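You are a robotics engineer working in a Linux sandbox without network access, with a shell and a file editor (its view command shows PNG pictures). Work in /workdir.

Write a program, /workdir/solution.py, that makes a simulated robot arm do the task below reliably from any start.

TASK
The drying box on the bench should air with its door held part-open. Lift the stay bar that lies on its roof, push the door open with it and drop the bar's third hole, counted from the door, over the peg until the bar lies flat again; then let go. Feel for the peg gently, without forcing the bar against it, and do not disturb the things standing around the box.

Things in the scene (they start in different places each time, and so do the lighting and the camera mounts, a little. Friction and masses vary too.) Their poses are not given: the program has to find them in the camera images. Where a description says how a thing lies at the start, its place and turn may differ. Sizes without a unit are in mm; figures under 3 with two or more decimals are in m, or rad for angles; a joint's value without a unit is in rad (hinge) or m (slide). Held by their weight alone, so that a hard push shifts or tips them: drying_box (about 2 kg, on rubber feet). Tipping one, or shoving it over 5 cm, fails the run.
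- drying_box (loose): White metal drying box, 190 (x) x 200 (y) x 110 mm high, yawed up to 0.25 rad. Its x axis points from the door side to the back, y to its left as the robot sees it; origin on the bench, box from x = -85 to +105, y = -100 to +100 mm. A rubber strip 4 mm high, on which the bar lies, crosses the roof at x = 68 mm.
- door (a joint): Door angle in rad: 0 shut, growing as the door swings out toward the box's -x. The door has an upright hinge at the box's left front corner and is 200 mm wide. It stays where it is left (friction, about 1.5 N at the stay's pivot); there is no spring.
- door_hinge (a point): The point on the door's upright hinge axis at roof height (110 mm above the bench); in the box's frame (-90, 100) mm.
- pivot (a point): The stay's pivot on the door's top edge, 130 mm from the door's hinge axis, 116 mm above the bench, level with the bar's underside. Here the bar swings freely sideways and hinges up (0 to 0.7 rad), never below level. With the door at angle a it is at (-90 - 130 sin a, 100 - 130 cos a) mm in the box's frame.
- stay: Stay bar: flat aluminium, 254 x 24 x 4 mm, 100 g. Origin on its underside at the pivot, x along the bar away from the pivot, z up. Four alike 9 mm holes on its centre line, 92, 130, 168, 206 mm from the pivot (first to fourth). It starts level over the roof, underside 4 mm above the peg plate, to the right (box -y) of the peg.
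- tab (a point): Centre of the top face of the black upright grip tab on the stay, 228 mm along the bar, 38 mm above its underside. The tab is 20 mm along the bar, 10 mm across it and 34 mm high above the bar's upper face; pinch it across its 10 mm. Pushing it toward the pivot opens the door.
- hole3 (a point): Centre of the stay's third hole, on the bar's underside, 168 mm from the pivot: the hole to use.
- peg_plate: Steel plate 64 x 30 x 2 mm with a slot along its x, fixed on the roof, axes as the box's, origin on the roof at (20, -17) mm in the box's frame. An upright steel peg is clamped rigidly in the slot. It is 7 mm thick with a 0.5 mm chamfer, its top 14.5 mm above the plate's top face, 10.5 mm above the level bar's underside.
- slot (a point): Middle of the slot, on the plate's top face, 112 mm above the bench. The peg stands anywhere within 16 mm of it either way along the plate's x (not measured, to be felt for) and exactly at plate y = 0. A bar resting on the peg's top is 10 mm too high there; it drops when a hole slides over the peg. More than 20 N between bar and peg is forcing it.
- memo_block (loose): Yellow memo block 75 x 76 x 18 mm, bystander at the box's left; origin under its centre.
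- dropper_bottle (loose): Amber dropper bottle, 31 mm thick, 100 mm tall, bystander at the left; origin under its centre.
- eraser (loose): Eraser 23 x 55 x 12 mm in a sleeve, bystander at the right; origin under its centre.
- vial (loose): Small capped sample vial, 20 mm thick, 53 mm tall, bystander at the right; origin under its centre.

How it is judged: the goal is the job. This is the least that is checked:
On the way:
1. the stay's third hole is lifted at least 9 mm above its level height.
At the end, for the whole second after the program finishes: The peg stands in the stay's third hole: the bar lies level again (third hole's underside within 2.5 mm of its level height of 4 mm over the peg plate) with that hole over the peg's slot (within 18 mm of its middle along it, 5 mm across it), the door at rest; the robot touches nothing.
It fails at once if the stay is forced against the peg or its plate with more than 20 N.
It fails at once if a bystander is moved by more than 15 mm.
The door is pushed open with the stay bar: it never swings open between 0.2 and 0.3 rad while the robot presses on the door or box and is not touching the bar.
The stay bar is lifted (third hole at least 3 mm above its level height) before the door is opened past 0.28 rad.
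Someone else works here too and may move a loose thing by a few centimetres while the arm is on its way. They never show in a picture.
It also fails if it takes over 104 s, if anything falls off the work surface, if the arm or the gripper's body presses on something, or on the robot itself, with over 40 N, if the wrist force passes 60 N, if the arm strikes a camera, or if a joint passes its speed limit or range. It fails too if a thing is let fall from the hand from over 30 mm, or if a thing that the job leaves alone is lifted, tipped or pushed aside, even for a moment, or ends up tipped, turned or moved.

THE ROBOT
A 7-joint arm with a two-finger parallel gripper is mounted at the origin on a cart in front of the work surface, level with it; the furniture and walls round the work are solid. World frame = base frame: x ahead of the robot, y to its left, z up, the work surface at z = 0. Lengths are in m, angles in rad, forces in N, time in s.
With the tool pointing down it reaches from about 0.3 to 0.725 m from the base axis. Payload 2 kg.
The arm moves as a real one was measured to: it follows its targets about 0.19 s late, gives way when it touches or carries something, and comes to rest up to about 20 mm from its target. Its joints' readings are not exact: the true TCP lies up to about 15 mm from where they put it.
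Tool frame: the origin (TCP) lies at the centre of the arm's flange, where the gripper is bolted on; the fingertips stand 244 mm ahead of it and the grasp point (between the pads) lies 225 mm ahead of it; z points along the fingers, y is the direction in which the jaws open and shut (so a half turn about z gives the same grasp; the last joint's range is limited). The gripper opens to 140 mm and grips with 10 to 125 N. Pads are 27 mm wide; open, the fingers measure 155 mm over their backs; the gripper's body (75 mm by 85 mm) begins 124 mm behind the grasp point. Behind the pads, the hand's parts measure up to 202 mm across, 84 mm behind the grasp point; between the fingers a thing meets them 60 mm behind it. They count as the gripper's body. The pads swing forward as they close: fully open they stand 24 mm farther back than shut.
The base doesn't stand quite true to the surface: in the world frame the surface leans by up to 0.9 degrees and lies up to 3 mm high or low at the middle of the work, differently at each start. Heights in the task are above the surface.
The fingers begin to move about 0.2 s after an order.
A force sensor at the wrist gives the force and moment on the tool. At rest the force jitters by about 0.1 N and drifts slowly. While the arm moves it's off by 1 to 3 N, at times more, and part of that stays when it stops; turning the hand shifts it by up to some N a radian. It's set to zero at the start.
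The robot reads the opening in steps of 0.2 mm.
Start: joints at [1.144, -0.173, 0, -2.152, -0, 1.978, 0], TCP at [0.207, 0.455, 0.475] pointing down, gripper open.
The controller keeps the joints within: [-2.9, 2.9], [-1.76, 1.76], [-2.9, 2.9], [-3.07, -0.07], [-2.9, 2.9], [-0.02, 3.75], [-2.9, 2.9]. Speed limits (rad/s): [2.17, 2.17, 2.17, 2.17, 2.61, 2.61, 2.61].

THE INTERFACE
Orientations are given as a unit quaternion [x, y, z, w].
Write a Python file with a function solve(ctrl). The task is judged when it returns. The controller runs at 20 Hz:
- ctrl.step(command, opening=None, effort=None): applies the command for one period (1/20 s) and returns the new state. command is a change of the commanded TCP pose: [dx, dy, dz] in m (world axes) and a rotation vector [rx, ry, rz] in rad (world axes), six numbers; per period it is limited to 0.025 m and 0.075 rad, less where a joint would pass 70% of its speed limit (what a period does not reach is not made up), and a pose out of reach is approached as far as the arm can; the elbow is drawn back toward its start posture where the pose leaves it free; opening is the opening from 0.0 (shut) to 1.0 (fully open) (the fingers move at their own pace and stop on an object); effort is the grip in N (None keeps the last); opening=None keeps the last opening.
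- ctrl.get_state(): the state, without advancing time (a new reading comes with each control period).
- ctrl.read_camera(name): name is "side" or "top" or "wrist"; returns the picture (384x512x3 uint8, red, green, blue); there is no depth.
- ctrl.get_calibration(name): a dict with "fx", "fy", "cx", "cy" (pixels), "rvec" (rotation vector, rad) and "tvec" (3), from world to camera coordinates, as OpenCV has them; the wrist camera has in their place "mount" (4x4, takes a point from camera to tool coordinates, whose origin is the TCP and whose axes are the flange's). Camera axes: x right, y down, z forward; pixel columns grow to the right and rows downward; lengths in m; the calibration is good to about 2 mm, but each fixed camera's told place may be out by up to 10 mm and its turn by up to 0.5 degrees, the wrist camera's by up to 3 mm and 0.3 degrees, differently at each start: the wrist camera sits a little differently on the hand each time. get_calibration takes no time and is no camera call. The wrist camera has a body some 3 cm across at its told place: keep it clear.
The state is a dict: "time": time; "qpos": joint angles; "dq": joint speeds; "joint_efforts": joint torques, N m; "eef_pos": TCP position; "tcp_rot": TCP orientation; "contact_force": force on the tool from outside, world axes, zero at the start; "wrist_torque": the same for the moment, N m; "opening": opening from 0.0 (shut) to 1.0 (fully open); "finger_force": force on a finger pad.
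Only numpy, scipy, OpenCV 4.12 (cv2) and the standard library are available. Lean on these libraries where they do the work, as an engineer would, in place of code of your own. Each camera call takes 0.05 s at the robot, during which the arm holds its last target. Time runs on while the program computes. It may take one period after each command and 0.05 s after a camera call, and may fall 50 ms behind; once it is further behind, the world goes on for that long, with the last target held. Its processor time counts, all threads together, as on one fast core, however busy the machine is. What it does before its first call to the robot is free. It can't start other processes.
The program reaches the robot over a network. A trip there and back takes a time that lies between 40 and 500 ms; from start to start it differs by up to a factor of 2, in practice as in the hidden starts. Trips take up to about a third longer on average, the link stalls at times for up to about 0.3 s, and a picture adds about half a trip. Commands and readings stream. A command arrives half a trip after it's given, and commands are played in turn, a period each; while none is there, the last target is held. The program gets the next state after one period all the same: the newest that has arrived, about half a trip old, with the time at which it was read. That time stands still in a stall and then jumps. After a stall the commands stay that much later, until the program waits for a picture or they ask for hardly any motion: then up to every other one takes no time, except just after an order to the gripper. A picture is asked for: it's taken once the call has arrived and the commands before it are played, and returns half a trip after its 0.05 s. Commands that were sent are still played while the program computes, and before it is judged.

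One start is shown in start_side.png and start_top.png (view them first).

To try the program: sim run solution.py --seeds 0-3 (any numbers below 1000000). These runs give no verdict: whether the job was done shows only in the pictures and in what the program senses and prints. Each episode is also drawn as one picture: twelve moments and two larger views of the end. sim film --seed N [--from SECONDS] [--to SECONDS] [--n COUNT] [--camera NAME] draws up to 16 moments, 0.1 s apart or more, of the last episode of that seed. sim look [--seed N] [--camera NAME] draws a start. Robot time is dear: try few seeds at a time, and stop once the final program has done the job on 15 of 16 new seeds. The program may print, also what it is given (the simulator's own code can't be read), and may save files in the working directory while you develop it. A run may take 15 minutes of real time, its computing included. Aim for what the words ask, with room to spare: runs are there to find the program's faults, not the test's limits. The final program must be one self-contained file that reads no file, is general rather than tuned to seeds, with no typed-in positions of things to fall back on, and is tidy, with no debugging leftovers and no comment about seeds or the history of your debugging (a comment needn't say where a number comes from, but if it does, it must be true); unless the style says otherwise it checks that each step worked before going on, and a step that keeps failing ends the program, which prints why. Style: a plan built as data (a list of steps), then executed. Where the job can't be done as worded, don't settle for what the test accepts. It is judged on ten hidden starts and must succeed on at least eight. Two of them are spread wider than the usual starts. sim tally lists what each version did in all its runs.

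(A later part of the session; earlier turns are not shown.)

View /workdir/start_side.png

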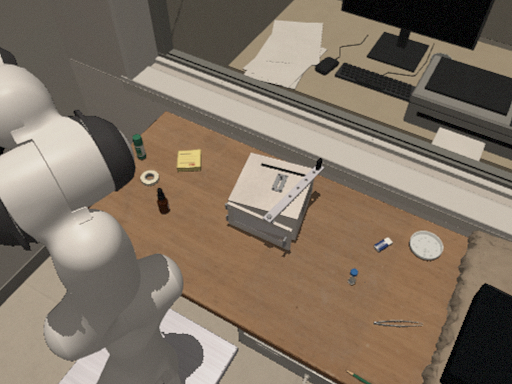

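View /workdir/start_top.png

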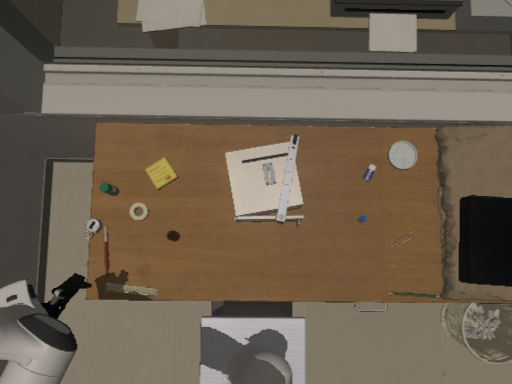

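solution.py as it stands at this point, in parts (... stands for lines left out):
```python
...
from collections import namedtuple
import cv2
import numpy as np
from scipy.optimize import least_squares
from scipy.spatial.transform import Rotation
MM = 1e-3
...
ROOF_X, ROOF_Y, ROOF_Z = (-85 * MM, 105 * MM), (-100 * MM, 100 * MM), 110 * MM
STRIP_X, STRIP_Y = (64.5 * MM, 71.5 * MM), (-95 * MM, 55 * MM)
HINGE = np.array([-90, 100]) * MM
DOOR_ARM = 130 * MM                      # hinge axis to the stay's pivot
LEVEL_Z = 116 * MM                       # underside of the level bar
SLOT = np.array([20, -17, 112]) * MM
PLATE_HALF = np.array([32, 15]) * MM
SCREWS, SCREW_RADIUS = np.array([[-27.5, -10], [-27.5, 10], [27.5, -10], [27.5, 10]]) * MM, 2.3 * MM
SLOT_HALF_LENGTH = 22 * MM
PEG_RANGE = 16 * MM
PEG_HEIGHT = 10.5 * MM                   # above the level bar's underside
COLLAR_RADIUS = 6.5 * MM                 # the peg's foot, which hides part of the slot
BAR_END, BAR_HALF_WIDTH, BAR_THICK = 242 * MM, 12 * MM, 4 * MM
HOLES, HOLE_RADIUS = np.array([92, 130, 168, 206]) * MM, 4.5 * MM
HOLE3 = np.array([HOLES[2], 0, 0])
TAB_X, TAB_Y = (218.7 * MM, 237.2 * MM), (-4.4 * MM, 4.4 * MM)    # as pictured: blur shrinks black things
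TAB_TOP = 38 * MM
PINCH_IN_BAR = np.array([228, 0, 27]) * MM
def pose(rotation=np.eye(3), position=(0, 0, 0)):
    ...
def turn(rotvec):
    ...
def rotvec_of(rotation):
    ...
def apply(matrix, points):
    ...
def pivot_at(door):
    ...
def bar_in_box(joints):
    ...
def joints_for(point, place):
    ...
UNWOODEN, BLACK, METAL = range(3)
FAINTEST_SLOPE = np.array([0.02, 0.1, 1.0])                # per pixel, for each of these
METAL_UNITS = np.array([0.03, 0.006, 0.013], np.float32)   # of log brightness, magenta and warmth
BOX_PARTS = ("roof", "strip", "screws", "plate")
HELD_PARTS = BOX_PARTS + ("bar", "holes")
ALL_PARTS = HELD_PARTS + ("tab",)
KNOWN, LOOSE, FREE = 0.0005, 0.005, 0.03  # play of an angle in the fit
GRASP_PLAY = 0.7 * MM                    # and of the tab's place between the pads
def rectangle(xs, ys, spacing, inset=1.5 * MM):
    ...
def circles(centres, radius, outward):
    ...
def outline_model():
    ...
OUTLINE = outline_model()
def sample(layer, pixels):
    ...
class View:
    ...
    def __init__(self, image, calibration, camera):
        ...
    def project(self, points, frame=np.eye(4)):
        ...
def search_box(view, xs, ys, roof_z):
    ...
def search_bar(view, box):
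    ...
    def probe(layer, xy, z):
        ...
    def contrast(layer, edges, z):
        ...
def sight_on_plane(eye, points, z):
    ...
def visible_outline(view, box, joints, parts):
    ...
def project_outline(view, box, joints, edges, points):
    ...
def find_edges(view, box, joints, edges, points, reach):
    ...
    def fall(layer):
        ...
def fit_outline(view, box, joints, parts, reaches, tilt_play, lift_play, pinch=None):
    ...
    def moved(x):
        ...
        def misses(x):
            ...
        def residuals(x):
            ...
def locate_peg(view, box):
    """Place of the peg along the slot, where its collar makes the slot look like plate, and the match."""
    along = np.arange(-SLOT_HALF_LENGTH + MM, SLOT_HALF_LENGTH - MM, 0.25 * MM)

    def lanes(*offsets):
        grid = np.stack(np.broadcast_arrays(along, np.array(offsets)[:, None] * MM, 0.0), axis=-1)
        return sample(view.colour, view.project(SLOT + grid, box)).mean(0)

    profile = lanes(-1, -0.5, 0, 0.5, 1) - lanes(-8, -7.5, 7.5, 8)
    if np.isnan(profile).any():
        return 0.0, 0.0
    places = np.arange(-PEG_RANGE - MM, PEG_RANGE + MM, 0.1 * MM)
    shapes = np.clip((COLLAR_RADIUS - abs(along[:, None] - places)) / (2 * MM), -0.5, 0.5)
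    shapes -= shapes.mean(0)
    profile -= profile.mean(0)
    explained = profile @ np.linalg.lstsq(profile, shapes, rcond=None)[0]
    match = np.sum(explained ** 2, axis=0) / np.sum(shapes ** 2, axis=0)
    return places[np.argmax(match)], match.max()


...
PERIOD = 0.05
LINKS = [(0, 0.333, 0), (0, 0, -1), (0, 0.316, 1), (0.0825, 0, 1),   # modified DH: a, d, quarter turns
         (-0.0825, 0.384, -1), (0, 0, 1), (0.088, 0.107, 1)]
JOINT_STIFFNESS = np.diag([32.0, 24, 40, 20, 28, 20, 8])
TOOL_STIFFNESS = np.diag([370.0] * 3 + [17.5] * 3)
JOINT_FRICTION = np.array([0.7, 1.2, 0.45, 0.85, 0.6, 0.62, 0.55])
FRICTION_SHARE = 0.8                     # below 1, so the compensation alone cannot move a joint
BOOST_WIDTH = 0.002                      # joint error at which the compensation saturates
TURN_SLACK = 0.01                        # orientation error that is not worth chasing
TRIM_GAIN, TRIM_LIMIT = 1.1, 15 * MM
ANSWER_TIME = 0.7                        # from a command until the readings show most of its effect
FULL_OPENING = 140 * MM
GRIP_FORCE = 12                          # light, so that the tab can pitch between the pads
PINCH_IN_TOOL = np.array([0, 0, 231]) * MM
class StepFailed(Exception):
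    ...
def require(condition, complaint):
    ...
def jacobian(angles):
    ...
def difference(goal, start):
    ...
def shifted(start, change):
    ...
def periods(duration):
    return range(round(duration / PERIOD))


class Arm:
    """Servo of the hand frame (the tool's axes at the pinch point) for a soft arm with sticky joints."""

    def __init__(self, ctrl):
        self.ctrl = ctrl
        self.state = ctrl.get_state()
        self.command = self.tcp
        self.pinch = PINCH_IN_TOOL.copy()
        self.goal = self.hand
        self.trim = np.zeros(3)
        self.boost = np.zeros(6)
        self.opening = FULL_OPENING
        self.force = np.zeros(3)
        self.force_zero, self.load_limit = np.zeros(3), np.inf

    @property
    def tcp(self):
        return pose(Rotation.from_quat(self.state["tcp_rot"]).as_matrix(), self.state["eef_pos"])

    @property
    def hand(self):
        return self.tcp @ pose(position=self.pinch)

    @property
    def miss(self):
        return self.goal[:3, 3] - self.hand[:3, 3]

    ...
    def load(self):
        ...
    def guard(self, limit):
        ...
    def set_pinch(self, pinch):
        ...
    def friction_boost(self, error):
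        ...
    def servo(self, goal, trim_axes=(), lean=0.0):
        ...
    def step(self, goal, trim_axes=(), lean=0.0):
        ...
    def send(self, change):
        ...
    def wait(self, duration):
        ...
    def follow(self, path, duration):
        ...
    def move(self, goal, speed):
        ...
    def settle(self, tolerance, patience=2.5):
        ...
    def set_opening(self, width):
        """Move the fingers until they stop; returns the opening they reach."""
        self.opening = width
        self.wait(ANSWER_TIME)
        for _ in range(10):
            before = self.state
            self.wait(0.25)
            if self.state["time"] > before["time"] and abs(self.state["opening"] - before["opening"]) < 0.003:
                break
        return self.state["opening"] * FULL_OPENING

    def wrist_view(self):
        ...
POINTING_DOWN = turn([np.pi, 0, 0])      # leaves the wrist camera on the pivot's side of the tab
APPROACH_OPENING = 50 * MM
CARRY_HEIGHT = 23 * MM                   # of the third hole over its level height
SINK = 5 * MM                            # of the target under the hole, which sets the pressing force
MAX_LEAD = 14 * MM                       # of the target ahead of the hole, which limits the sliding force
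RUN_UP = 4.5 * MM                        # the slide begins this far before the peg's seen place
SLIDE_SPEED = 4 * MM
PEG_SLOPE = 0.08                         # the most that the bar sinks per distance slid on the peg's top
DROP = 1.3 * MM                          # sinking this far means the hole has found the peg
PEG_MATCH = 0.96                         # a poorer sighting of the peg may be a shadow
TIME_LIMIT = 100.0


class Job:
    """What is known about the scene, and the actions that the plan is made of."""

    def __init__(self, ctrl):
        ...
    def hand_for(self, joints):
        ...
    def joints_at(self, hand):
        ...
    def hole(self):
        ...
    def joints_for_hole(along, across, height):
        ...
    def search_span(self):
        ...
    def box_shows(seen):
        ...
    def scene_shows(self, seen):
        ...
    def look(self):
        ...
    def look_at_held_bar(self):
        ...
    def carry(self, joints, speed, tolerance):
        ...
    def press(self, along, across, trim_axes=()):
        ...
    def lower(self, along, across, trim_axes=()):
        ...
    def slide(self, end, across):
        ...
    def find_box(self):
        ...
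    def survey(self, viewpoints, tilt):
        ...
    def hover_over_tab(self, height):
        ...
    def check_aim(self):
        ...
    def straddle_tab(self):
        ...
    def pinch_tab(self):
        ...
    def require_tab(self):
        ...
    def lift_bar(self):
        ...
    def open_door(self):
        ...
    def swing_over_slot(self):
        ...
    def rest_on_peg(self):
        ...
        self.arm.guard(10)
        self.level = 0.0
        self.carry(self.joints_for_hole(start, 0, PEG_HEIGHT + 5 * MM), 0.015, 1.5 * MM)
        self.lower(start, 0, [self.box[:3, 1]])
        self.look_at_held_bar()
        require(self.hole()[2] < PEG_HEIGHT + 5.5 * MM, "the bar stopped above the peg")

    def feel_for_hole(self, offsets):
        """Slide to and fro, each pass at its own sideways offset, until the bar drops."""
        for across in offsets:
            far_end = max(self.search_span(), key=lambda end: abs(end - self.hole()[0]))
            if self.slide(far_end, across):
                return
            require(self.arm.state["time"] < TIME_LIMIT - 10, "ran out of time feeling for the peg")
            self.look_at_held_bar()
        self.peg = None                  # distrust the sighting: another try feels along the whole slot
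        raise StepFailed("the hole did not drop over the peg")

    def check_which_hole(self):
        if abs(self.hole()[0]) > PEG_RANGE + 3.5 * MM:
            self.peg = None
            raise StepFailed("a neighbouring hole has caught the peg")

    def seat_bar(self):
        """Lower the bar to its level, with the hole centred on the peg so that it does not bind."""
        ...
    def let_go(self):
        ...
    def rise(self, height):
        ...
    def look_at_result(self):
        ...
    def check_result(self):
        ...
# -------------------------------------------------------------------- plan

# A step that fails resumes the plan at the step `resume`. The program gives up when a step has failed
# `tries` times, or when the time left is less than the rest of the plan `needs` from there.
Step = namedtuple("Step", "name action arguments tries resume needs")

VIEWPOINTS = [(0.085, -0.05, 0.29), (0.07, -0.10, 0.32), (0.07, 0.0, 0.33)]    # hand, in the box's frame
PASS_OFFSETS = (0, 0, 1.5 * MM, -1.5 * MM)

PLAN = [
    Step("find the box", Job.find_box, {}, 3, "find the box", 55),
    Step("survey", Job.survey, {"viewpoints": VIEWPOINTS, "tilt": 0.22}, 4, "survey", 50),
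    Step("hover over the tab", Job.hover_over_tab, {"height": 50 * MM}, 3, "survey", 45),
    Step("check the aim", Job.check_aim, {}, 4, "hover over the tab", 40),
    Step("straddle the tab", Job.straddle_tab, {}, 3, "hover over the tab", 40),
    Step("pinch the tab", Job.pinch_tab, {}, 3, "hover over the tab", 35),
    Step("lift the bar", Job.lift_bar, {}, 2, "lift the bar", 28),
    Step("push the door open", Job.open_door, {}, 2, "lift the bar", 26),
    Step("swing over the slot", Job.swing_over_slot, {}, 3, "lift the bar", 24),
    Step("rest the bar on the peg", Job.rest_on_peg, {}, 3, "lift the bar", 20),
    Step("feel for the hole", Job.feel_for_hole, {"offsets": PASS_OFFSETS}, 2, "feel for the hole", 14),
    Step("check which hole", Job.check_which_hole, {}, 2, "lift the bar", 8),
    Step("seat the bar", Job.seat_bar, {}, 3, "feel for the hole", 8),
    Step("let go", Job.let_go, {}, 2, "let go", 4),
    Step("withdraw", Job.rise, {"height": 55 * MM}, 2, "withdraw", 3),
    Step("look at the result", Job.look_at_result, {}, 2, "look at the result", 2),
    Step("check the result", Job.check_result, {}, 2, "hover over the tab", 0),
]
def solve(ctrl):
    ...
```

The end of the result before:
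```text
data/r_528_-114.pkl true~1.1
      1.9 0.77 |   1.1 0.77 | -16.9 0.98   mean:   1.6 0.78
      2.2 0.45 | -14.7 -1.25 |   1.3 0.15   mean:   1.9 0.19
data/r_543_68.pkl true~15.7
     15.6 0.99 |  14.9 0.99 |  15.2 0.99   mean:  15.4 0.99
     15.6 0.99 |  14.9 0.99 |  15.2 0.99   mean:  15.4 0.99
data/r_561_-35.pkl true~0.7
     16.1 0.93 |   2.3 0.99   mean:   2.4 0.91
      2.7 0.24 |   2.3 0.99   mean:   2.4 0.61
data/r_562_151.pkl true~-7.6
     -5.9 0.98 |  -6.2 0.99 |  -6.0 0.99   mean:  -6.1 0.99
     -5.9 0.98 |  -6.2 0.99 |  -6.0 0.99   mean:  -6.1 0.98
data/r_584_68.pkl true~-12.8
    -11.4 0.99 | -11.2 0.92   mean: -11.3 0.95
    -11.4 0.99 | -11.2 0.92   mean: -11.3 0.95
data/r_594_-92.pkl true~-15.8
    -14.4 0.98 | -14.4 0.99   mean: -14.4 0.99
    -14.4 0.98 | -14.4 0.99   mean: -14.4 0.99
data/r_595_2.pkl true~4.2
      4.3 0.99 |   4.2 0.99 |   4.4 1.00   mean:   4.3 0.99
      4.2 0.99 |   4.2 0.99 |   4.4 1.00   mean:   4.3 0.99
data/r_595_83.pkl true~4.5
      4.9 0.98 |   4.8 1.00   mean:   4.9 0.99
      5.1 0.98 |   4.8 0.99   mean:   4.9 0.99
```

```bash
cd /workdir; python3 - <<'E'
s=open('solution.py').read()
def rep(a,b):
    global s
    assert a in s,a
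    s=s.replace(a,b)
def between(a,b,new):
    global s
    i=s.index(a); s=s[:i]+new+s[s.index(b,i):]
between("    shapes = np.clip((COLLAR","    return places[np.argmax",'''    open_slot = np.clip((abs(along[:, None] - places) - COLLAR_RADIUS) / (2 * MM) + 0.5, 0, 1)
    explained = profile @ np.linalg.lstsq(profile, open_slot, rcond=None)[0]
    match = 1 - np.mean((explained - open_slot) ** 2, axis=0) / np.var(open_slot, axis=0)
''')
rep("PEG_MATCH = 0.96 ","PEG_MATCH = 0.85 ")
between("    def feel_for_hole","    def check_which_hole",'''    def feel_for_hole(self, offsets):
        """Slide to and fro, each pass at its own sideways offset, until the bar drops."""
        for count, across in enumerate(offsets):
            if count >= SIGHTED_PASSES:
                self.peg = None
            far_end = max(self.search_span(), key=lambda end: abs(end - self.hole()[0]))
            if self.slide(far_end, across):
                return
            require(self.arm.state["time"] < TIME_LIMIT - 10, "ran out of time feeling for the peg")
            self.look_at_held_bar()
        raise StepFailed("the hole did not drop over the peg")

''')
rep("TIME_LIMIT = 100.0","SIGHTED_PASSES = 2                       # after these the whole slot is felt along\nTIME_LIMIT = 100.0")
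rep("PASS_OFFSETS = (0, 0, 1.5 * MM, -1.5 * MM)","PASS_OFFSETS = np.array([0, 0.7, -0.7, 2, -2]) * MM")
open('solution.py','w').write(s)
E
cat solution.py; awk 'length>120' solution.py
```

```text
"""Prop the drying box's door open: hang the stay bar's third hole on the peg.

The top camera finds the box. The wrist camera then fits a model of box and bar to
the picture, which also absorbs the errors of the arm's readings. The bar is taken by
its tab, lifted, pushed and swung over the slot, rested lightly on the peg and slid
until the hole drops over it. PLAN, at the end, lists the steps; solve() executes it.
"""
from collections import namedtuple

import cv2
import numpy as np
from scipy.optimize import least_squares
from scipy.spatial.transform import Rotation

MM = 1e-3

# ---------------------------------------------------------------- geometry

ROOF_X, ROOF_Y, ROOF_Z = (-85 * MM, 105 * MM), (-100 * MM, 100 * MM), 110 * MM
STRIP_X, STRIP_Y = (64.5 * MM, 71.5 * MM), (-95 * MM, 55 * MM)
HINGE = np.array([-90, 100]) * MM
DOOR_ARM = 130 * MM                      # hinge axis to the stay's pivot
LEVEL_Z = 116 * MM                       # underside of the level bar
SLOT = np.array([20, -17, 112]) * MM
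PLATE_HALF = np.array([32, 15]) * MM
SCREWS, SCREW_RADIUS = np.array([[-27.5, -10], [-27.5, 10], [27.5, -10], [27.5, 10]]) * MM, 2.3 * MM
SLOT_HALF_LENGTH = 22 * MM
PEG_RANGE = 16 * MM
PEG_HEIGHT = 10.5 * MM                   # above the level bar's underside
COLLAR_RADIUS = 6.5 * MM                 # the peg's foot, which hides part of the slot
BAR_END, BAR_HALF_WIDTH, BAR_THICK = 242 * MM, 12 * MM, 4 * MM
HOLES, HOLE_RADIUS = np.array([92, 130, 168, 206]) * MM, 4.5 * MM
HOLE3 = np.array([HOLES[2], 0, 0])
TAB_X, TAB_Y = (218.7 * MM, 237.2 * MM), (-4.4 * MM, 4.4 * MM)    # as pictured: blur shrinks black things
TAB_TOP = 38 * MM
PINCH_IN_BAR = np.array([228, 0, 27]) * MM


def pose(rotation=np.eye(3), position=(0, 0, 0)):
    matrix = np.eye(4)
    matrix[:3, :3], matrix[:3, 3] = rotation, position
    return matrix


def turn(rotvec):
    return cv2.Rodrigues(np.asarray(rotvec, float))[0]


def rotvec_of(rotation):
    return Rotation.from_matrix(rotation).as_rotvec()


def apply(matrix, points):
    return np.asarray(points) @ matrix[:3, :3].T + matrix[:3, 3]


def pivot_at(door):
    return np.array([HINGE[0] - DOOR_ARM * np.sin(door), HINGE[1] - DOOR_ARM * np.cos(door), LEVEL_Z])


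def bar_in_box(joints):
    """Pose of the bar for joints = (door angle, swing from the box's x, lift angle)."""
    door, swing, lift = joints
    return pose(turn([0, 0, swing]) @ turn([0, -lift, 0]), pivot_at(door))


def joints_for(point, place):
    """Joints that bring a point of the bar's mid-plane to a place in the box's frame."""
    length = np.hypot(point[0], point[2])
    slope = np.arcsin((place[2] - LEVEL_Z) / length)
    radius = length * np.cos(slope)
    dx, dy = place[:2] - HINGE
    distance = np.hypot(dx, dy)
    corner = np.arccos(np.clip((DOOR_ARM ** 2 + distance ** 2 - radius ** 2) / (2 * DOOR_ARM * distance), -1, 1))
    door = corner - np.arctan2(dx, -dy)
    dx, dy = (place - pivot_at(door))[:2]
    return np.array([door, np.arctan2(dy, dx), slope - np.arctan2(point[2], point[0])])


# ------------------------------------------------------------------ vision

# What tells a part from its background. Metal may differ from the roof in any way, or not at all.
UNWOODEN, BLACK, METAL = range(3)
FAINTEST_SLOPE = np.array([0.02, 0.1, 1.0])                # per pixel, for each of these
METAL_UNITS = np.array([0.03, 0.006, 0.013], np.float32)   # of log brightness, magenta and warmth
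BOX_PARTS = ("roof", "strip", "screws", "plate")
HELD_PARTS = BOX_PARTS + ("bar", "holes")
ALL_PARTS = HELD_PARTS + ("tab",)
KNOWN, LOOSE, FREE = 0.0005, 0.005, 0.03  # play of an angle in the fit
GRASP_PLAY = 0.7 * MM                    # and of the tab's place between the pads


def rectangle(xs, ys, spacing, inset=1.5 * MM):
    """Rows (x, y, outward normal) along the sides of a rectangle."""
    rows = []
    for side, sign in ((0, -1), (1, 1)):
        for span, row in ((ys, lambda t: (xs[side], t, sign, 0)), (xs, lambda t: (t, ys[side], 0, sign))):
            count = int((span[1] - span[0]) / spacing) + 2
            rows += [row(t) for t in np.linspace(span[0] + inset, span[1] - inset, count)]
    return np.array(rows)


def circles(centres, radius, outward):
    """Rows (x, y, normal) round circles; outward is 1 for discs and -1 for holes."""
    angles = np.arange(12) * np.pi / 6
    radial = np.c_[np.cos(angles), np.sin(angles)]
    return np.vstack([np.c_[centre + radius * radial, outward * radial] for centre in centres])


def outline_model():
    """Points on the outlines of the upright-sided parts of box and bar."""
    roof = rectangle(ROOF_X, ROOF_Y, 6 * MM, 6 * MM)
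    plate = rectangle(*np.transpose([SLOT[:2] - PLATE_HALF, SLOT[:2] + PLATE_HALF]), 4 * MM)
    bar = rectangle((25 * MM, BAR_END), (-BAR_HALF_WIDTH, BAR_HALF_WIDTH), 4 * MM)
    parts = [  # name, outline, bottom, top, cue
        ("roof", roof[roof[:, 2] >= 0], 0, ROOF_Z, UNWOODEN),
        ("strip", rectangle(STRIP_X, STRIP_Y, 4 * MM), ROOF_Z, ROOF_Z + 4 * MM, BLACK),
        ("screws", circles(SLOT[:2] + SCREWS, SCREW_RADIUS, 1), SLOT[2], SLOT[2] + 0.5 * MM, BLACK),
        ("plate", plate, ROOF_Z, SLOT[2], METAL),
        ("bar", bar[bar[:, 2] >= 0], 0, BAR_THICK, METAL),
        ("holes", circles(np.outer(HOLES, [1, 0]), HOLE_RADIUS, -1), BAR_THICK, BAR_THICK, METAL),
        ("tab", rectangle(TAB_X, TAB_Y, 1.5 * MM), BAR_THICK, TAB_TOP, BLACK),
    ]
    return np.rec.fromrecords(
        [(name, name not in BOX_PARTS, row[:2], row[2:], bottom, top, cue)
         for name, outline, bottom, top, cue in parts for row in outline],
        dtype=[("part", "U6"), ("on_bar", bool), ("xy", float, 2), ("normal", float, 2),
               ("bottom", float), ("top", float), ("cue", int)])


OUTLINE = outline_model()


def sample(layer, pixels):
    """Bilinear samples of a picture at an array of pixels; NaN outside the picture."""
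    grid = pixels.reshape(len(pixels), -1, 2).astype(np.float32)
    values = cv2.remap(layer, grid, None, cv2.INTER_LINEAR, borderValue=(np.nan,) * 3)
    return values.reshape(pixels.shape[:-1] + layer.shape[2:])


class View:
    """A picture with its camera pose. Log colour ratios hardly change across shadows."""

    def __init__(self, image, calibration, camera):
        self.camera, self.from_world = camera, np.linalg.inv(camera)
        self.focal = np.array([calibration["fx"], calibration["fy"]])
        self.centre = np.array([calibration["cx"], calibration["cy"]])
        smooth = cv2.GaussianBlur(image.astype(np.float32), (0, 0), 0.7)
        red, green, blue = cv2.split(np.log(smooth + 8))
        self.warm = red - blue
        self.colour = np.dstack([green, (red + blue) / 2 - green, self.warm]) / METAL_UNITS
        self.dark = -np.sqrt(smooth[..., 1]) / 4
        self.black = cv2.dilate((smooth.max(2) < 45).astype(np.float32), np.ones((3, 3)))

    def project(self, points, frame=np.eye(4)):
        seen = apply(self.from_world @ frame, points)
        return seen[..., :2] / seen[..., 2:] * self.focal + self.centre


def search_box(view, xs, ys, roof_z):
    """Coarse pose of the box: correlate a plan view at roof height with the roof and its strip."""
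    cell, half = 3 * MM, 46
    xs, ys = (np.arange(low - half * cell, high + half * cell, cell) for low, high in (xs, ys))
    pixels = view.project(np.dstack([*np.meshgrid(xs, ys, indexing="ij"), np.full((len(xs), len(ys)), roof_z)]))
    warm, dark, black = (sample(layer, pixels) for layer in (view.warm, view.dark, view.black))
    warm = np.where(np.isnan(warm) | (black > 0), np.nanmean(warm), warm).astype(np.float32)
    dark = np.nan_to_num(dark, nan=np.nanmean(dark))
    lines = cv2.morphologyEx(dark, cv2.MORPH_TOPHAT, np.ones((5, 1)))
    u, v = np.mgrid[-half:half + 1, -half:half + 1] * cell
    best = (-np.inf, None)
    for yaw in np.arange(-0.54, 0.55, 0.03):
        x, y = np.cos(yaw) * u + np.sin(yaw) * v, np.cos(yaw) * v - np.sin(yaw) * u
        roof = (x > ROOF_X[0]) & (x < ROOF_X[1]) & (abs(y) < ROOF_Y[1])
        strip = (abs(x - np.mean(STRIP_X)) < 5 * MM) & (y > STRIP_Y[0]) & (y < STRIP_Y[1])
        score = sum(cv2.matchTemplate(layer, shape.astype(np.float32), cv2.TM_CCOEFF_NORMED)
                    for layer, shape in ((-warm, roof), (lines, strip))) / 2
        _, top, _, (column, row) = cv2.minMaxLoc(score)
        if top > best[0]:
            best = top, pose(turn([0, 0, yaw]), [xs[row + half], ys[column + half], roof_z - ROOF_Z])
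    return best


def search_bar(view, box):
    """Coarse joints of the level bar: the best contrast round its black tab and across its edges."""
    door, swing = (grid.reshape(-1, 1) for grid in np.mgrid[-0.02:0.66:0.015, -0.95:0.15:0.008])

    def probe(layer, xy, z):
        x = HINGE[0] - DOOR_ARM * np.sin(door) + xy[:, 0] * np.cos(swing) - xy[:, 1] * np.sin(swing)
        y = HINGE[1] - DOOR_ARM * np.cos(door) + xy[:, 0] * np.sin(swing) + xy[:, 1] * np.cos(swing)
        return sample(layer, view.project(np.dstack([x, y, np.full(x.shape, LEVEL_Z + z)]), box))

    def contrast(layer, edges, z):
        return probe(layer, edges.xy - 2.5 * MM * edges.normal, z) - probe(layer, edges.xy + 2.5 * MM * edges.normal, z)

    tab = OUTLINE[OUTLINE.part == "tab"][::2]
    rim = np.maximum(contrast(view.dark, tab, BAR_THICK), contrast(view.dark, tab, TAB_TOP))
    sides = np.linalg.norm(contrast(view.colour, OUTLINE[OUTLINE.part == "bar"][::4], BAR_THICK), axis=2)
    score = np.nan_to_num(np.clip(rim, -1, 1)).mean(1) + 0.5 * np.nan_to_num(np.minimum(sides / 4, 1)).mean(1)
    best = np.argmax(score)
    return np.array([door[best, 0], swing[best, 0], 0.0])


def sight_on_plane(eye, points, z):
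    """Where the lines from the eye to the points cross the plane at height z."""
    return (eye + (points - eye) * ((z - eye[2]) / (points[:, 2:] - eye[2])))[:, :2]


def visible_outline(view, box, joints, parts):
    """The outline points that should show, each on the rim (top or bottom) that forms the silhouette."""
    edges = OUTLINE[np.isin(OUTLINE.part, parts)]
    bar = bar_in_box(joints)
    to_bar = np.linalg.inv(bar)
    eye = apply(np.linalg.inv(box), view.camera[:3, 3])
    eye_in_bar = apply(to_bar, eye)
    eyes = np.where(edges.on_bar[:, None], eye_in_bar, eye)
    side_shows = np.sum((eyes[:, :2] - edges.xy) * edges.normal, axis=1) > 0
    points = np.c_[edges.xy, np.where(side_shows, edges.bottom, edges.top)]
    hidden = side_shows & (edges.part == "roof")
    if "bar" in parts:
        crossing = sight_on_plane(eye_in_bar, apply(to_bar, points), BAR_THICK / 2)
        hidden |= ~edges.on_bar & (abs(crossing[:, 1]) < BAR_HALF_WIDTH + 2.5 * MM) & (crossing[:, 0] < BAR_END + 3 * MM)
    return edges[~hidden], points[~hidden]


def project_outline(view, box, joints, edges, points):
    return view.project(np.where(edges.on_bar[:, None], apply(bar_in_box(joints), points), points), box)


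def find_edges(view, box, joints, edges, points, reach):
    """Search across each outline point: the pixel found, the search direction, and a weight.

    Metal ends at the first edge going outward, since its own shadow lies beyond that.
    The weight is NaN where the point cannot be seen and 0 where it shows no edge.
    """
    pixels = project_outline(view, box, joints, edges, points)
    tangent = np.c_[-edges.normal[:, 1], edges.normal[:, 0], np.zeros(len(edges))]
    along = project_outline(view, box, joints, edges, points + MM * tangent) - pixels
    along /= np.linalg.norm(along, axis=1, keepdims=True)
    across = np.c_[-along[:, 1], along[:, 0]]
    offsets = np.arange(-reach - 1, reach + 1.1, 0.5)
    lines = pixels[:, None] + offsets[:, None] * across[:, None]

    def fall(layer):
        profile = np.mean([sample(layer, lines + shift * along[:, None]) for shift in (-1.5, 0, 1.5)], axis=0)
        return profile[:, :-2] - profile[:, 2:]

    cue = edges.cue[:, None]
    slope = np.choose(cue, [-fall(view.warm), fall(view.dark), np.linalg.norm(fall(view.colour), axis=2)])
    unseen = np.isnan(slope).any(1) | ((edges.cue != BLACK) & (sample(view.black, lines) > 0).any(1))
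    slope = np.nan_to_num(slope) / FAINTEST_SLOPE[cue]
    before, middle, after = slope[:, :-2], slope[:, 1:-1], slope[:, 2:]
    peaks = np.where((middle > 1) & (middle >= before) & (middle > after), middle, 0)
    choice = np.arange(len(edges)), np.argmax(np.where(cue == METAL, peaks > 0, peaks), axis=1)
    bend = np.maximum((2 * middle - before - after)[choice], 1e-6)
    offset = offsets[2:-2][choice[1]] + np.clip(0.25 * (after - before)[choice] / bend, -0.25, 0.25)
    weight = np.minimum(peaks[choice] / 2.5, 1) * np.where(edges.cue == METAL, 0.7, 1)
    return pixels + offset[:, None] * across, across, np.where(unseen, np.nan, weight)


def fit_outline(view, box, joints, parts, reaches, tilt_play, lift_play, pinch=None):
    """Refine the box's pose and the joints on the picture's edges.

    A change of tilt_play in the box's tilt, or lift_play in the bar's lift, costs as much as
    one pixel at one point. pinch is where the hand is believed to hold the tab, if it does.
    Also returns, for each part, the share of its outline that was found.
    """
    middle = pose(position=SLOT)
    play = np.array([0.05, 0.05, 0.02, tilt_play, tilt_play, 0.2, 0.2, 0.2, lift_play])

    def moved(x):
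        return box @ middle @ pose(turn(x[3:6]), x[:3]) @ np.linalg.inv(middle), joints + x[6:]

    x = np.zeros(9)
    for reach in reaches:
        edges, points = visible_outline(view, *moved(x), parts)
        found, across, weight = find_edges(view, *moved(x), edges, points, reach)

        def misses(x):
            return np.sum((project_outline(view, *moved(x), edges, points) - found) * across, axis=1)

        def residuals(x):
            scaled = misses(x) * 4 / reach
            robust = np.sign(scaled) * np.sqrt(np.log1p(scaled ** 2)) * reach / 4    # Cauchy, on the edges only
            box_now, joints_now = moved(x)
            slip = [] if pinch is None else apply(box_now @ bar_in_box(joints_now), PINCH_IN_BAR) - pinch
            return np.r_[np.nan_to_num(weight) * robust, x / play, np.divide(slip, GRASP_PLAY)]

        x = least_squares(residuals, x, x_scale=play, ftol=1e-3, max_nfev=15).x
    on_edge = (weight > 0) & (abs(misses(x)) < 1)
    seen = {part: (edges.part == part) & ~np.isnan(weight) for part in parts}
    return *moved(x), {part: on_edge[rows].sum() / max(rows.sum(), 10) for part, rows in seen.items()}


def locate_peg(view, box):
    """Place of the peg along the slot, where its collar makes the slot look like plate, and the match."""
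    along = np.arange(-SLOT_HALF_LENGTH + MM, SLOT_HALF_LENGTH - MM, 0.25 * MM)

    def lanes(*offsets):
        grid = np.stack(np.broadcast_arrays(along, np.array(offsets)[:, None] * MM, 0.0), axis=-1)
        return sample(view.colour, view.project(SLOT + grid, box)).mean(0)

    profile = lanes(-1, -0.5, 0, 0.5, 1) - lanes(-8, -7.5, 7.5, 8)
    if np.isnan(profile).any():
        return 0.0, 0.0
< truncated lines 305-496 >
... MM                          # sinking this far means the hole has found the peg
PEG_MATCH = 0.85                         # a poorer sighting of the peg may be a shadow
SIGHTED_PASSES = 2                       # after these the whole slot is felt along
TIME_LIMIT = 100.0


class Job:
    """What is known about the scene, and the actions that the plan is made of."""

    def __init__(self, ctrl):
        self.ctrl, self.arm = ctrl, Arm(ctrl)
        self.box = self.joints = None
        self.holding = False
        self.surveys = 0
        self.peg, self.peg_match = None, PEG_MATCH    # the best sighting: place along the slot, and match
        self.level = 0.0                 # the height that hole() gives for the level bar

    # Where things are.

    def hand_for(self, joints):
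        return self.box @ bar_in_box(joints) @ pose(POINTING_DOWN, PINCH_IN_BAR)

    def joints_at(self, hand):
        return joints_for(PINCH_IN_BAR, apply(np.linalg.inv(self.box), hand[:3, 3]))

    def hole(self):
        """The third hole: along and across the slot from its middle, and above the level height."""
        joints = self.joints_at(self.arm.hand) if self.holding else self.joints
        return apply(bar_in_box(joints), HOLE3) - [*SLOT[:2], LEVEL_Z]

    @staticmethod
    def joints_for_hole(along, across, height):
        return joints_for(HOLE3, np.array([SLOT[0] + along, SLOT[1] + across, LEVEL_Z + height]))

    def search_span(self):
        """Ends of the stretch of the slot to feel along, in the direction that opens the door."""
        if self.peg is None:
            return PEG_RANGE + MM, -PEG_RANGE - MM
        return self.peg + RUN_UP, self.peg - RUN_UP

    # Looking.

    @staticmethod
    def box_shows(seen):
        return seen["roof"] > 0.5 and seen["strip"] > 0.5

    def scene_shows(self, seen):
        return self.box_shows(seen) and seen["screws"] + seen["plate"] > 0.5 and seen["tab"] > 0.55

    def look(self):
        """Update box, bar and peg from a wrist picture, searching afresh if they are not where expected."""
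        view = self.arm.wrist_view()
        seen = None
        if self.joints is not None:
            box, joints, seen = fit_outline(view, self.box, self.joints, ALL_PARTS, (7, 4, 2, 2), LOOSE, KNOWN)
        if not (seen and self.scene_shows(seen)):
            x, y, z = self.box[:3, 3]
            _, box = search_box(view, (x - 0.09, x + 0.09), (y - 0.09, y + 0.09), z + ROOF_Z)
            box, _, _ = fit_outline(view, box, np.zeros(3), BOX_PARTS, (10, 6, 3), LOOSE, KNOWN)
            box, joints, seen = fit_outline(view, box, search_bar(view, box), ALL_PARTS, (5, 3, 2, 2), LOOSE, KNOWN)
            require(self.scene_shows(seen), "cannot make out the box and its bar")
        self.box, self.joints = box, joints
        place, match = locate_peg(view, box)
        if match > self.peg_match and abs(apply(np.linalg.inv(bar_in_box(joints)), SLOT)[1]) > 2 * BAR_HALF_WIDTH:
            self.peg, self.peg_match = place, match

    def look_at_held_bar(self):
        """Update the box's pose and the bar's place in the hand from a wrist picture."""
        view = self.arm.wrist_view()
        joints, lift_play = (self.joints_at(self.arm.hand), FREE) if self.holding else (self.joints, KNOWN)
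        box, joints, seen = fit_outline(view, self.box, joints, HELD_PARTS, (7, 4, 2, 2), LOOSE, lift_play,
                                        pinch=self.arm.hand[:3, 3])
        require(self.box_shows(seen), "cannot make out the box under the held bar")
        self.box, self.joints = box, joints
        self.arm.set_pinch(apply(np.linalg.inv(self.arm.tcp) @ box @ bar_in_box(joints), PINCH_IN_BAR))

    # Moving the held bar.

    def carry(self, joints, speed, tolerance):
        start = self.joints_at(self.arm.goal)
        distance = np.linalg.norm(difference(self.hand_for(joints), self.arm.goal)[:3])
        self.arm.follow(lambda share: self.hand_for(start + share * (joints - start)), 0.4 + distance / speed)
        self.arm.settle(tolerance)

    def press(self, along, across, trim_axes=()):
        """One period of steering the third hole to a place while leaning lightly on whatever is under it.

        The target never goes below level, as the bar's stop there is too soft to lean on.
        """
        here, _, height = self.hole()
        pull = np.array([np.clip(along - here, -MAX_LEAD, MAX_LEAD), 0, max(self.level - height, -SINK)])
        near = np.clip(pull, [-2 * MM, 0, -1.2 * MM], 2 * MM)    # a nearby goal keeps the sideways error true
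        goal = self.hand_for(self.joints_for_hole(here + near[0], across, height + near[2]))
        lean = self.box[:3, :3] @ ((pull - near) * [1, 1, PINCH_IN_BAR[0] / HOLE3[0]])
        self.arm.step(goal, trim_axes, lean)

    def lower(self, along, across, trim_axes=()):
        """Let the bar down until it stops, on the peg's top or at its level."""
        height = np.inf
        for _ in range(8):
            for _ in periods(ANSWER_TIME if np.isfinite(height) else 2 * ANSWER_TIME):
                self.press(along, across, trim_axes)
            before, height = height, self.hole()[2]
            if before - height < 0.3 * MM:
                break

    def slide(self, end, across):
        """Slide the third hole over the peg's top toward a place along the slot; True once the bar drops."""
        along, _, top = self.hole()
        here, direction = along, np.sign(end - along)
        braking = len(periods(ANSWER_TIME))
        for _ in periods((abs(end - along) + MAX_LEAD) / SLIDE_SPEED + 3):
            before = here
            here, _, height = self.hole()
            top = max(height, top - PEG_SLOPE * abs(here - before))
            if height < top - DROP or height < PEG_HEIGHT / 2:
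                if abs(top - PEG_HEIGHT) < 2 * MM:    # the peg's known height corrects the pictures'
                    self.level = top - PEG_HEIGHT
                return True
            if direction * (here - end) < 0 and self.arm.state["time"] < TIME_LIMIT:
                along += direction * SLIDE_SPEED * PERIOD
            elif braking:
                along, braking = end, braking - 1
            else:
                break
            self.press(along, across, [self.box[:3, 1]])
        return False

    # The steps.

    def find_box(self):
        calibration = self.ctrl.get_calibration("top")
        camera = np.linalg.inv(pose(turn(calibration["rvec"]), calibration["tvec"]))
        view = View(self.ctrl.read_camera("top"), calibration, camera)
        score, self.box = search_box(view, (0.35, 0.75), (-0.38, 0.38), ROOF_Z)
        require(score > 0.45, "no box in the top picture")

    def survey(self, viewpoints, tilt):
        """Look from the next viewpoint, tilted so that the fingers do not hide the tab."""
        viewpoint = viewpoints[self.surveys % len(viewpoints)]
        self.surveys += 1
        self.arm.guard(15)
        self.arm.move(self.box @ pose(turn([0, -tilt, 0]) @ POINTING_DOWN, viewpoint), speed=0.2)
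        self.arm.wait(ANSWER_TIME)
        self.look()

    def hover_over_tab(self, height):
        self.let_go()
        if self.arm.hand[2, 3] < self.hand_for(self.joints)[2, 3] + height / 2:
            self.rise(height)
        self.arm.guard(15)
        self.arm.move(pose(position=[0, 0, height]) @ self.hand_for(self.joints), speed=0.12)
        self.arm.settle(3 * MM)
        self.look()

    def check_aim(self):
        off = np.linalg.norm(difference(self.hand_for(self.joints), self.arm.hand)[:2])
        require(off < 10 * MM, f"the tab lies {off / MM:.0f} mm from where it was expected")

    def straddle_tab(self):
        self.arm.guard(6)
        self.arm.move(self.hand_for(self.joints), speed=0.04)
        self.arm.settle(1.5 * MM)
        self.look()
        off = np.linalg.norm(difference(self.hand_for(self.joints), self.arm.hand)[:3])
        require(off < 5 * MM, f"the fingers stand {off / MM:.0f} mm off the tab")

    def pinch_tab(self):
        self.arm.set_opening(0.0)
        self.require_tab()
        self.look_at_held_bar()
        self.holding = True

    def require_tab(self):
        width = self.arm.state["opening"] * FULL_OPENING
        require(7 * MM < width < 14 * MM, f"the fingers are {width / MM:.0f} mm apart, not on the tab")

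    def lift_bar(self):
        self.arm.guard(12)
        door, swing, _ = self.joints_at(self.arm.hand)
        self.carry(np.array([door, swing, np.arcsin(CARRY_HEIGHT / HOLE3[0])]), 0.03, 3 * MM)
        self.require_tab()
        require(self.hole()[2] > PEG_HEIGHT + 6 * MM, "the bar did not rise clear of the peg")

    def open_door(self):
        self.arm.guard(12)
        door, _, lift = self.joints_for_hole(self.search_span()[0] + RUN_UP, 0, CARRY_HEIGHT)
        self.carry(np.array([door, self.joints_at(self.arm.hand)[1], lift]), 0.03, 6 * MM)
        self.require_tab()
        require(abs(self.joints_at(self.arm.hand)[0] - door) < 0.08, "the door did not open as far as wanted")

    def swing_over_slot(self):
        self.arm.guard(12)
        self.carry(self.joints_for_hole(self.search_span()[0] + RUN_UP, 0, CARRY_HEIGHT), 0.04, 6 * MM)
        self.look_at_held_bar()
        _, across, height = self.hole()
        require(abs(across) < 8 * MM and height > PEG_HEIGHT + 2 * MM, "the bar is not clear above the slot")

    def rest_on_peg(self):
        start = self.search_span()[0]
        self.arm.guard(10)
        self.level = 0.0
        self.carry(self.joints_for_hole(start, 0, PEG_HEIGHT + 5 * MM), 0.015, 1.5 * MM)
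        self.lower(start, 0, [self.box[:3, 1]])
        self.look_at_held_bar()
        require(self.hole()[2] < PEG_HEIGHT + 5.5 * MM, "the bar stopped above the peg")

    def feel_for_hole(self, offsets):
        """Slide to and fro, each pass at its own sideways offset, until the bar drops."""
        for count, across in enumerate(offsets):
            if count >= SIGHTED_PASSES:
                self.peg = None
            far_end = max(self.search_span(), key=lambda end: abs(end - self.hole()[0]))
            if self.slide(far_end, across):
                return
            require(self.arm.state["time"] < TIME_LIMIT - 10, "ran out of time feeling for the peg")
            self.look_at_held_bar()
        raise StepFailed("the hole did not drop over the peg")

    def check_which_hole(self):
        if abs(self.hole()[0]) > PEG_RANGE + 3.5 * MM:
            self.peg = None
            raise StepFailed("a neighbouring hole has caught the peg")

    def seat_bar(self):
        """Lower the bar to its level, with the hole centred on the peg so that it does not bind."""
        along = self.hole()[0]
        if self.peg is not None:
            along += np.clip(self.peg - along, -2 * MM, 2 * MM)
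        self.lower(along, 0)
        require(self.hole()[2] < self.level + 2.5 * MM, "the bar hangs on the peg above its level")

    def let_go(self):
        if self.holding:
            self.joints = np.r_[self.joints_at(self.arm.hand)[:2], 0]
        self.holding = False
        self.arm.set_pinch(PINCH_IN_TOOL)
        if self.arm.opening < APPROACH_OPENING or self.arm.state["opening"] < 0.2:
            require(self.arm.set_opening(APPROACH_OPENING) > 0.8 * APPROACH_OPENING, "the fingers did not open")
        self.arm.opening = APPROACH_OPENING

    def rise(self, height):
        self.arm.guard(12)
        start = self.arm.hand[2, 3]
        self.arm.move(pose(position=[0, 0, height]) @ self.arm.goal, speed=0.06)
        self.arm.wait(ANSWER_TIME)
        require(self.arm.hand[2, 3] > start + height / 2, "the hand did not rise")

    def look_at_result(self):
        view = self.arm.wrist_view()
        box, joints, seen = fit_outline(view, self.box, self.joints, ALL_PARTS, (7, 4, 2, 2), LOOSE, FREE)
        require(self.box_shows(seen) and seen["tab"] > 0.4, "cannot make out the bar after letting go")
        self.box, self.joints = box, joints

    def check_result(self):
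        along, across, height = self.hole()
        report = f"third hole {along / MM:.1f} mm along the slot, {across / MM:.1f} across, {height / MM:.1f} up"
        require(abs(along) < PEG_RANGE + 2.5 * MM and abs(across) < 3 * MM and height < 4 * MM, report)
        print(report)


# -------------------------------------------------------------------- plan

# A step that fails resumes the plan at the step `resume`. The program gives up when a step has failed
# `tries` times, or when the time left is less than the rest of the plan `needs` from there.
Step = namedtuple("Step", "name action arguments tries resume needs")

VIEWPOINTS = [(0.085, -0.05, 0.29), (0.07, -0.10, 0.32), (0.07, 0.0, 0.33)]    # hand, in the box's frame
PASS_OFFSETS = np.array([0, 0.7, -0.7, 2, -2]) * MM

PLAN = [
    Step("find the box", Job.find_box, {}, 3, "find the box", 55),
    Step("survey", Job.survey, {"viewpoints": VIEWPOINTS, "tilt": 0.22}, 4, "survey", 50),
    Step("hover over the tab", Job.hover_over_tab, {"height": 50 * MM}, 3, "survey", 45),
    Step("check the aim", Job.check_aim, {}, 4, "hover over the tab", 40),
    Step("straddle the tab", Job.straddle_tab, {}, 3, "hover over the tab", 40),
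    Step("pinch the tab", Job.pinch_tab, {}, 3, "hover over the tab", 35),
    Step("lift the bar", Job.lift_bar, {}, 2, "lift the bar", 28),
    Step("push the door open", Job.open_door, {}, 2, "lift the bar", 26),
    Step("swing over the slot", Job.swing_over_slot, {}, 3, "lift the bar", 24),
    Step("rest the bar on the peg", Job.rest_on_peg, {}, 3, "lift the bar", 20),
    Step("feel for the hole", Job.feel_for_hole, {"offsets": PASS_OFFSETS}, 2, "feel for the hole", 14),
    Step("check which hole", Job.check_which_hole, {}, 2, "lift the bar", 8),
    Step("seat the bar", Job.seat_bar, {}, 3, "feel for the hole", 8),
    Step("let go", Job.let_go, {}, 2, "let go", 4),
    Step("withdraw", Job.rise, {"height": 55 * MM}, 2, "withdraw", 3),
    Step("look at the result", Job.look_at_result, {}, 2, "look at the result", 2),
    Step("check the result", Job.check_result, {}, 2, "hover over the tab", 0),
]


def solve(ctrl):
    job = Job(ctrl)
    names = [step.name for step in PLAN]
    failures = dict.fromkeys(names, 0)
    index = 0
    while index < len(PLAN):
        step = PLAN[index]
        try:
            step.action(job, **step.arguments)
            index += 1
        except StepFailed as reason:
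            now = job.arm.state["time"]
            print(f"{now:.1f} s: '{step.name}' failed: {reason}")
            failures[step.name] += 1
            index = names.index(step.resume)
            if failures[step.name] >= step.tries or now + PLAN[index].needs > TIME_LIMIT:
                print(f"Giving up at '{step.name}', out of tries or time: {reason}")
                return
    print(f"Done after {job.arm.state['time']:.1f} s")
        hidden |= ~edges.on_bar & (abs(crossing[:, 1]) < BAR_HALF_WIDTH + 2.5 * MM) & (crossing[:, 0] < BAR_END + 3 * MM)
```

```bash
cd /workdir; python3 - <<'E'
s=open('solution.py').read()
def rep(a,b):
    global s
    assert a in s,a
    s=s.replace(a,b)
rep('''        hidden |= ~edges.on_bar & (abs(crossing[:, 1]) < BAR_HALF_WIDTH + 2.5 * MM) & (crossing[:, 0] < BAR_END + 3 * MM)
''','''        under_bar = (abs(crossing[:, 1]) < BAR_HALF_WIDTH + 2.5 * MM) & (crossing[:, 0] < BAR_END + 3 * MM)
        hidden |= under_bar & ~edges.on_bar
''')
rep('''        if self.arm.opening < APPROACH_OPENING or self.arm.state["opening"] < 0.2:
            require(self.arm.set_opening(APPROACH_OPENING) > 0.8 * APPROACH_OPENING, "the fingers did not open")
        self.arm.opening = APPROACH_OPENING
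''','''        if self.arm.width < 0.8 * APPROACH_OPENING:
            self.arm.set_opening(APPROACH_OPENING)
            require(self.arm.width > 0.8 * APPROACH_OPENING, "the fingers did not open")
        self.arm.opening = APPROACH_OPENING
''')
rep('''        width = self.arm.state["opening"] * FULL_OPENING
''','''        width = self.arm.width
''')
rep('''        return self.state["opening"] * FULL_OPENING

    def wrist''','''
    def wrist''')
rep("Move the fingers until they stop; returns the opening they reach.","Move the fingers and wait until they stop.")
rep('''    @property
    def miss(self):''','''    @property
    def width(self):
        return self.state["opening"] * FULL_OPENING

    @property
    def miss(self):''')
rep('PASS_OFFSETS}, 2,','PASS_OFFSETS}, 4,')
rep('''The target never goes below level, as''','''The target height stops at level, as''')
open('solution.py','w').write(s)
E
sed -n '/^# -* arm/,/^class Job/p' solution.py; sim run solution.py --seeds 2,12,100,101
```

```text
# --------------------------------------------------------------------- arm

PERIOD = 0.05
LINKS = [(0, 0.333, 0), (0, 0, -1), (0, 0.316, 1), (0.0825, 0, 1),   # modified DH: a, d, quarter turns
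         (-0.0825, 0.384, -1), (0, 0, 1), (0.088, 0.107, 1)]
JOINT_STIFFNESS = np.diag([32.0, 24, 40, 20, 28, 20, 8])
TOOL_STIFFNESS = np.diag([370.0] * 3 + [17.5] * 3)
JOINT_FRICTION = np.array([0.7, 1.2, 0.45, 0.85, 0.6, 0.62, 0.55])
FRICTION_SHARE = 0.8                     # below 1, so the compensation alone cannot move a joint
BOOST_WIDTH = 0.002                      # joint error at which the compensation saturates
TURN_SLACK = 0.01                        # orientation error that is not worth chasing
TRIM_GAIN, TRIM_LIMIT = 1.1, 15 * MM
ANSWER_TIME = 0.7                        # from a command until the readings show most of its effect
FULL_OPENING = 140 * MM
GRIP_FORCE = 12                          # light, so that the tab can pitch between the pads
PINCH_IN_TOOL = np.array([0, 0, 231]) * MM


class StepFailed(Exception):
    """A step did not have its intended effect."""


def require(condition, complaint):
    if not condition:
        raise StepFailed(complaint)


def jacobian(angles):
    frame, axes, origins = np.eye(4), [], []
    for (a, d, twist), angle in zip(LINKS, angles):
        frame = frame @ pose(turn([twist * np.pi / 2, 0, 0]), [a, 0, 0]) @ pose(turn([0, 0, angle]), [0, 0, d])
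        axes.append(frame[:3, 2])
        origins.append(frame[:3, 3])
    return np.vstack([np.cross(axes, frame[:3, 3] - origins).T, np.transpose(axes)])


def difference(goal, start):
    """Translation and rotation vector, in world axes, from one pose to another."""
    return np.r_[goal[:3, 3] - start[:3, 3], rotvec_of(goal[:3, :3] @ start[:3, :3].T)]


def shifted(start, change):
    return pose(turn(change[3:]) @ start[:3, :3], start[:3, 3] + change[:3])


def periods(duration):
    return range(round(duration / PERIOD))


class Arm:
    """Servo of the hand frame (the tool's axes at the pinch point) for a soft arm with sticky joints."""

    def __init__(self, ctrl):
        self.ctrl = ctrl
        self.state = ctrl.get_state()
        self.command = self.tcp
        self.pinch = PINCH_IN_TOOL.copy()
        self.goal = self.hand
        self.trim = np.zeros(3)
        self.boost = np.zeros(6)
        self.opening = FULL_OPENING
        self.force = np.zeros(3)
        self.force_zero, self.load_limit = np.zeros(3), np.inf

    @property
    def tcp(self):
        return pose(Rotation.from_quat(self.state["tcp_rot"]).as_matrix(), self.state["eef_pos"])

    @property
    def hand(self):
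        return self.tcp @ pose(position=self.pinch)

    @property
    def width(self):
        return self.state["opening"] * FULL_OPENING

    @property
    def miss(self):
        return self.goal[:3, 3] - self.hand[:3, 3]

    @property
    def load(self):
        return self.force - self.force_zero

    def guard(self, limit):
        """Measure forces from their present value, and fail any move in which they pass the limit."""
        self.force_zero, self.load_limit = self.force.copy(), limit

    def set_pinch(self, pinch):
        self.goal = self.goal @ pose(position=pinch - self.pinch)
        self.pinch = pinch

    def friction_boost(self, error):
        """Target offset that takes up most of each joint's friction in the direction it has to go."""
        jac = jacobian(self.state["qpos"])
        lever = self.hand[:3, 3] - self.state["eef_pos"]
        wanted = np.linalg.pinv(jac) @ np.r_[error[:3] - np.cross(error[3:], lever), error[3:]]
        torque = FRICTION_SHARE * JOINT_FRICTION * np.tanh(wanted / BOOST_WIDTH)
        return jac @ np.linalg.solve(JOINT_STIFFNESS + jac.T @ TOOL_STIFFNESS @ jac, torque)

    def servo(self, goal, trim_axes=(), lean=0.0):
        """One period toward a hand pose, integrating the error along trim_axes.

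        lean offsets the target, which makes the soft arm push that way.
        """
        self.goal = goal
        error = difference(goal, self.hand)
        error[3:] -= np.clip(error[3:], -TURN_SLACK, TURN_SLACK)
        for axis in trim_axes:
            self.trim += TRIM_GAIN * PERIOD * (axis @ error[:3]) * axis
        self.trim = np.clip(self.trim, -TRIM_LIMIT, TRIM_LIMIT)
        self.boost += 0.3 * (self.friction_boost(error) - self.boost)
        target = shifted(goal @ pose(position=-self.pinch), self.boost + np.r_[self.trim + lean, 0, 0, 0])
        change = difference(target, self.command)
        self.send(change / max(1, np.linalg.norm(change[:3]) / 0.02, np.linalg.norm(change[3:]) / 0.06))

    def step(self, goal, trim_axes=(), lean=0.0):
        """As servo(), but stops pushing and fails if the force passes the guard's limit."""
        self.servo(goal, trim_axes, lean)
        load = np.linalg.norm(self.load)
        if load > self.load_limit:
            here = self.hand
            for _ in periods(ANSWER_TIME):
                self.servo(here)
            raise StepFailed(f"met an unexpected force of {load:.0f} N")

    def send(self, change):
        self.command = shifted(self.command, change)
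        self.state = self.ctrl.step(change, self.opening / FULL_OPENING, GRIP_FORCE)
        self.force += 0.35 * (self.state["contact_force"] - self.force)

    def wait(self, duration):
        for _ in periods(duration):
            self.send(np.zeros(6))

    def follow(self, path, duration):
        """Move smoothly along path(share), share running from 0 to 1."""
        for share in (1 - np.cos(np.linspace(0, np.pi, len(periods(duration)) + 1)[1:])) / 2:
            self.step(path(share))

    def move(self, goal, speed):
        start = self.goal
        change = difference(goal, start)
        self.follow(lambda share: shifted(start, share * change),
                    0.4 + max(np.linalg.norm(change[:3]) / speed, np.linalg.norm(change[3:]) / 0.6))

    def settle(self, tolerance, patience=2.5):
        for _ in periods(ANSWER_TIME):
            self.step(self.goal)
        for _ in periods(patience):
            if np.linalg.norm(self.miss) < tolerance:
                break
            self.step(self.goal, np.eye(3))

    def set_opening(self, width):
        """Move the fingers and wait until they stop."""
        self.opening = width
        self.wait(ANSWER_TIME)
        for _ in range(10):
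            before = self.state
            self.wait(0.25)
            if self.state["time"] > before["time"] and abs(self.state["opening"] - before["opening"]) < 0.003:
                break

    def wrist_view(self):
        """A wrist picture, taken at rest so that the readings belong to it."""
        for _ in range(8):
            before = self.hand
            self.wait(0.2)
            if np.linalg.norm(difference(self.hand, before)[:3]) < 0.25 * MM:
                break
        image = self.ctrl.read_camera("wrist")
        self.wait(PERIOD)
        calibration = self.ctrl.get_calibration("wrist")
        return View(image, calibration, self.tcp @ calibration["mount"])


# --------------------------------------------------------------------- job

POINTING_DOWN = turn([np.pi, 0, 0])      # leaves the wrist camera on the pivot's side of the tab
APPROACH_OPENING = 50 * MM
CARRY_HEIGHT = 23 * MM                   # of the third hole over its level height
SINK = 5 * MM                            # of the target under the hole, which sets the pressing force
MAX_LEAD = 14 * MM                       # of the target ahead of the hole, which limits the sliding force
RUN_UP = 4.5 * MM                        # the slide begins this far before the peg's seen place
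SLIDE_SPEED = 4 * MM
PEG_SLOPE = 0.08                         # the most that the bar sinks per distance slid on the peg's top
DROP = 1.3 * MM                          # sinking this far means the hole has found the peg
PEG_MATCH = 0.85                         # a poorer sighting of the peg may be a shadow
SIGHTED_PASSES = 2                       # after these the whole slot is felt along
TIME_LIMIT = 100.0


class Job:
seed 2: ran (38.32 s, 0.36 s of it while the program computed)
  peaks (forces smoothed over 0.04 s; joint_speed as a share of its limit): {'wrist_N': 1.97, 'joint_speed': 0.19}; upsets: ['drying_box was moved 19 mm at 24.8 s']
  printed:
    27.4 s: 'swing over the slot' failed: cannot make out the box under the held bar
    31.9 s: 'swing over the slot' failed: cannot make out the box under the held bar
    36.8 s: 'swing over the slot' failed: cannot make out the box under the held bar
    Giving up at 'swing over the slot', out of tries or time: cannot make out the box under the held bar
seed 12: ran (42.27 s, 0.33 s of it while the program computed)
  peaks (forces smoothed over 0.04 s; joint_speed as a share of its limit): {'wrist_N': 2.19, 'joint_speed': 0.2}
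  printed:
    third hole -5.5 mm along the slot, -0.1 across, 0.2 up
    Done after 40.7 s
seed 100: ran (42.46 s, 0.36 s of it while the program computed)
  peaks (forces smoothed over 0.04 s; joint_speed as a share of its limit): {'wrist_N': 4.23, 'joint_speed': 0.19}
  printed:
    third hole 13.8 mm along the slot, 0.2 across, 0.5 up
    Done after 40.9 s
seed 101: ran (40.04 s, 0.47 s of it while the program computed)
  peaks (forces smoothed over 0.04 s; joint_speed as a share of its limit): {'wrist_N': 3.14, 'joint_speed': 0.16}
  printed:
    third hole -6.2 mm along the slot, 0.1 across, 0.0 up
    Done after 38.5 s
seed 2 drawn, picture: /workdir/pics/film_19_2.png
seed 12 drawn, picture: /workdir/pics/film_19_12.png
seed 100 drawn, picture: /workdir/pics/film_19_100.png
seed 101 drawn, picture: /workdir/pics/film_19_101.png
4 run
```

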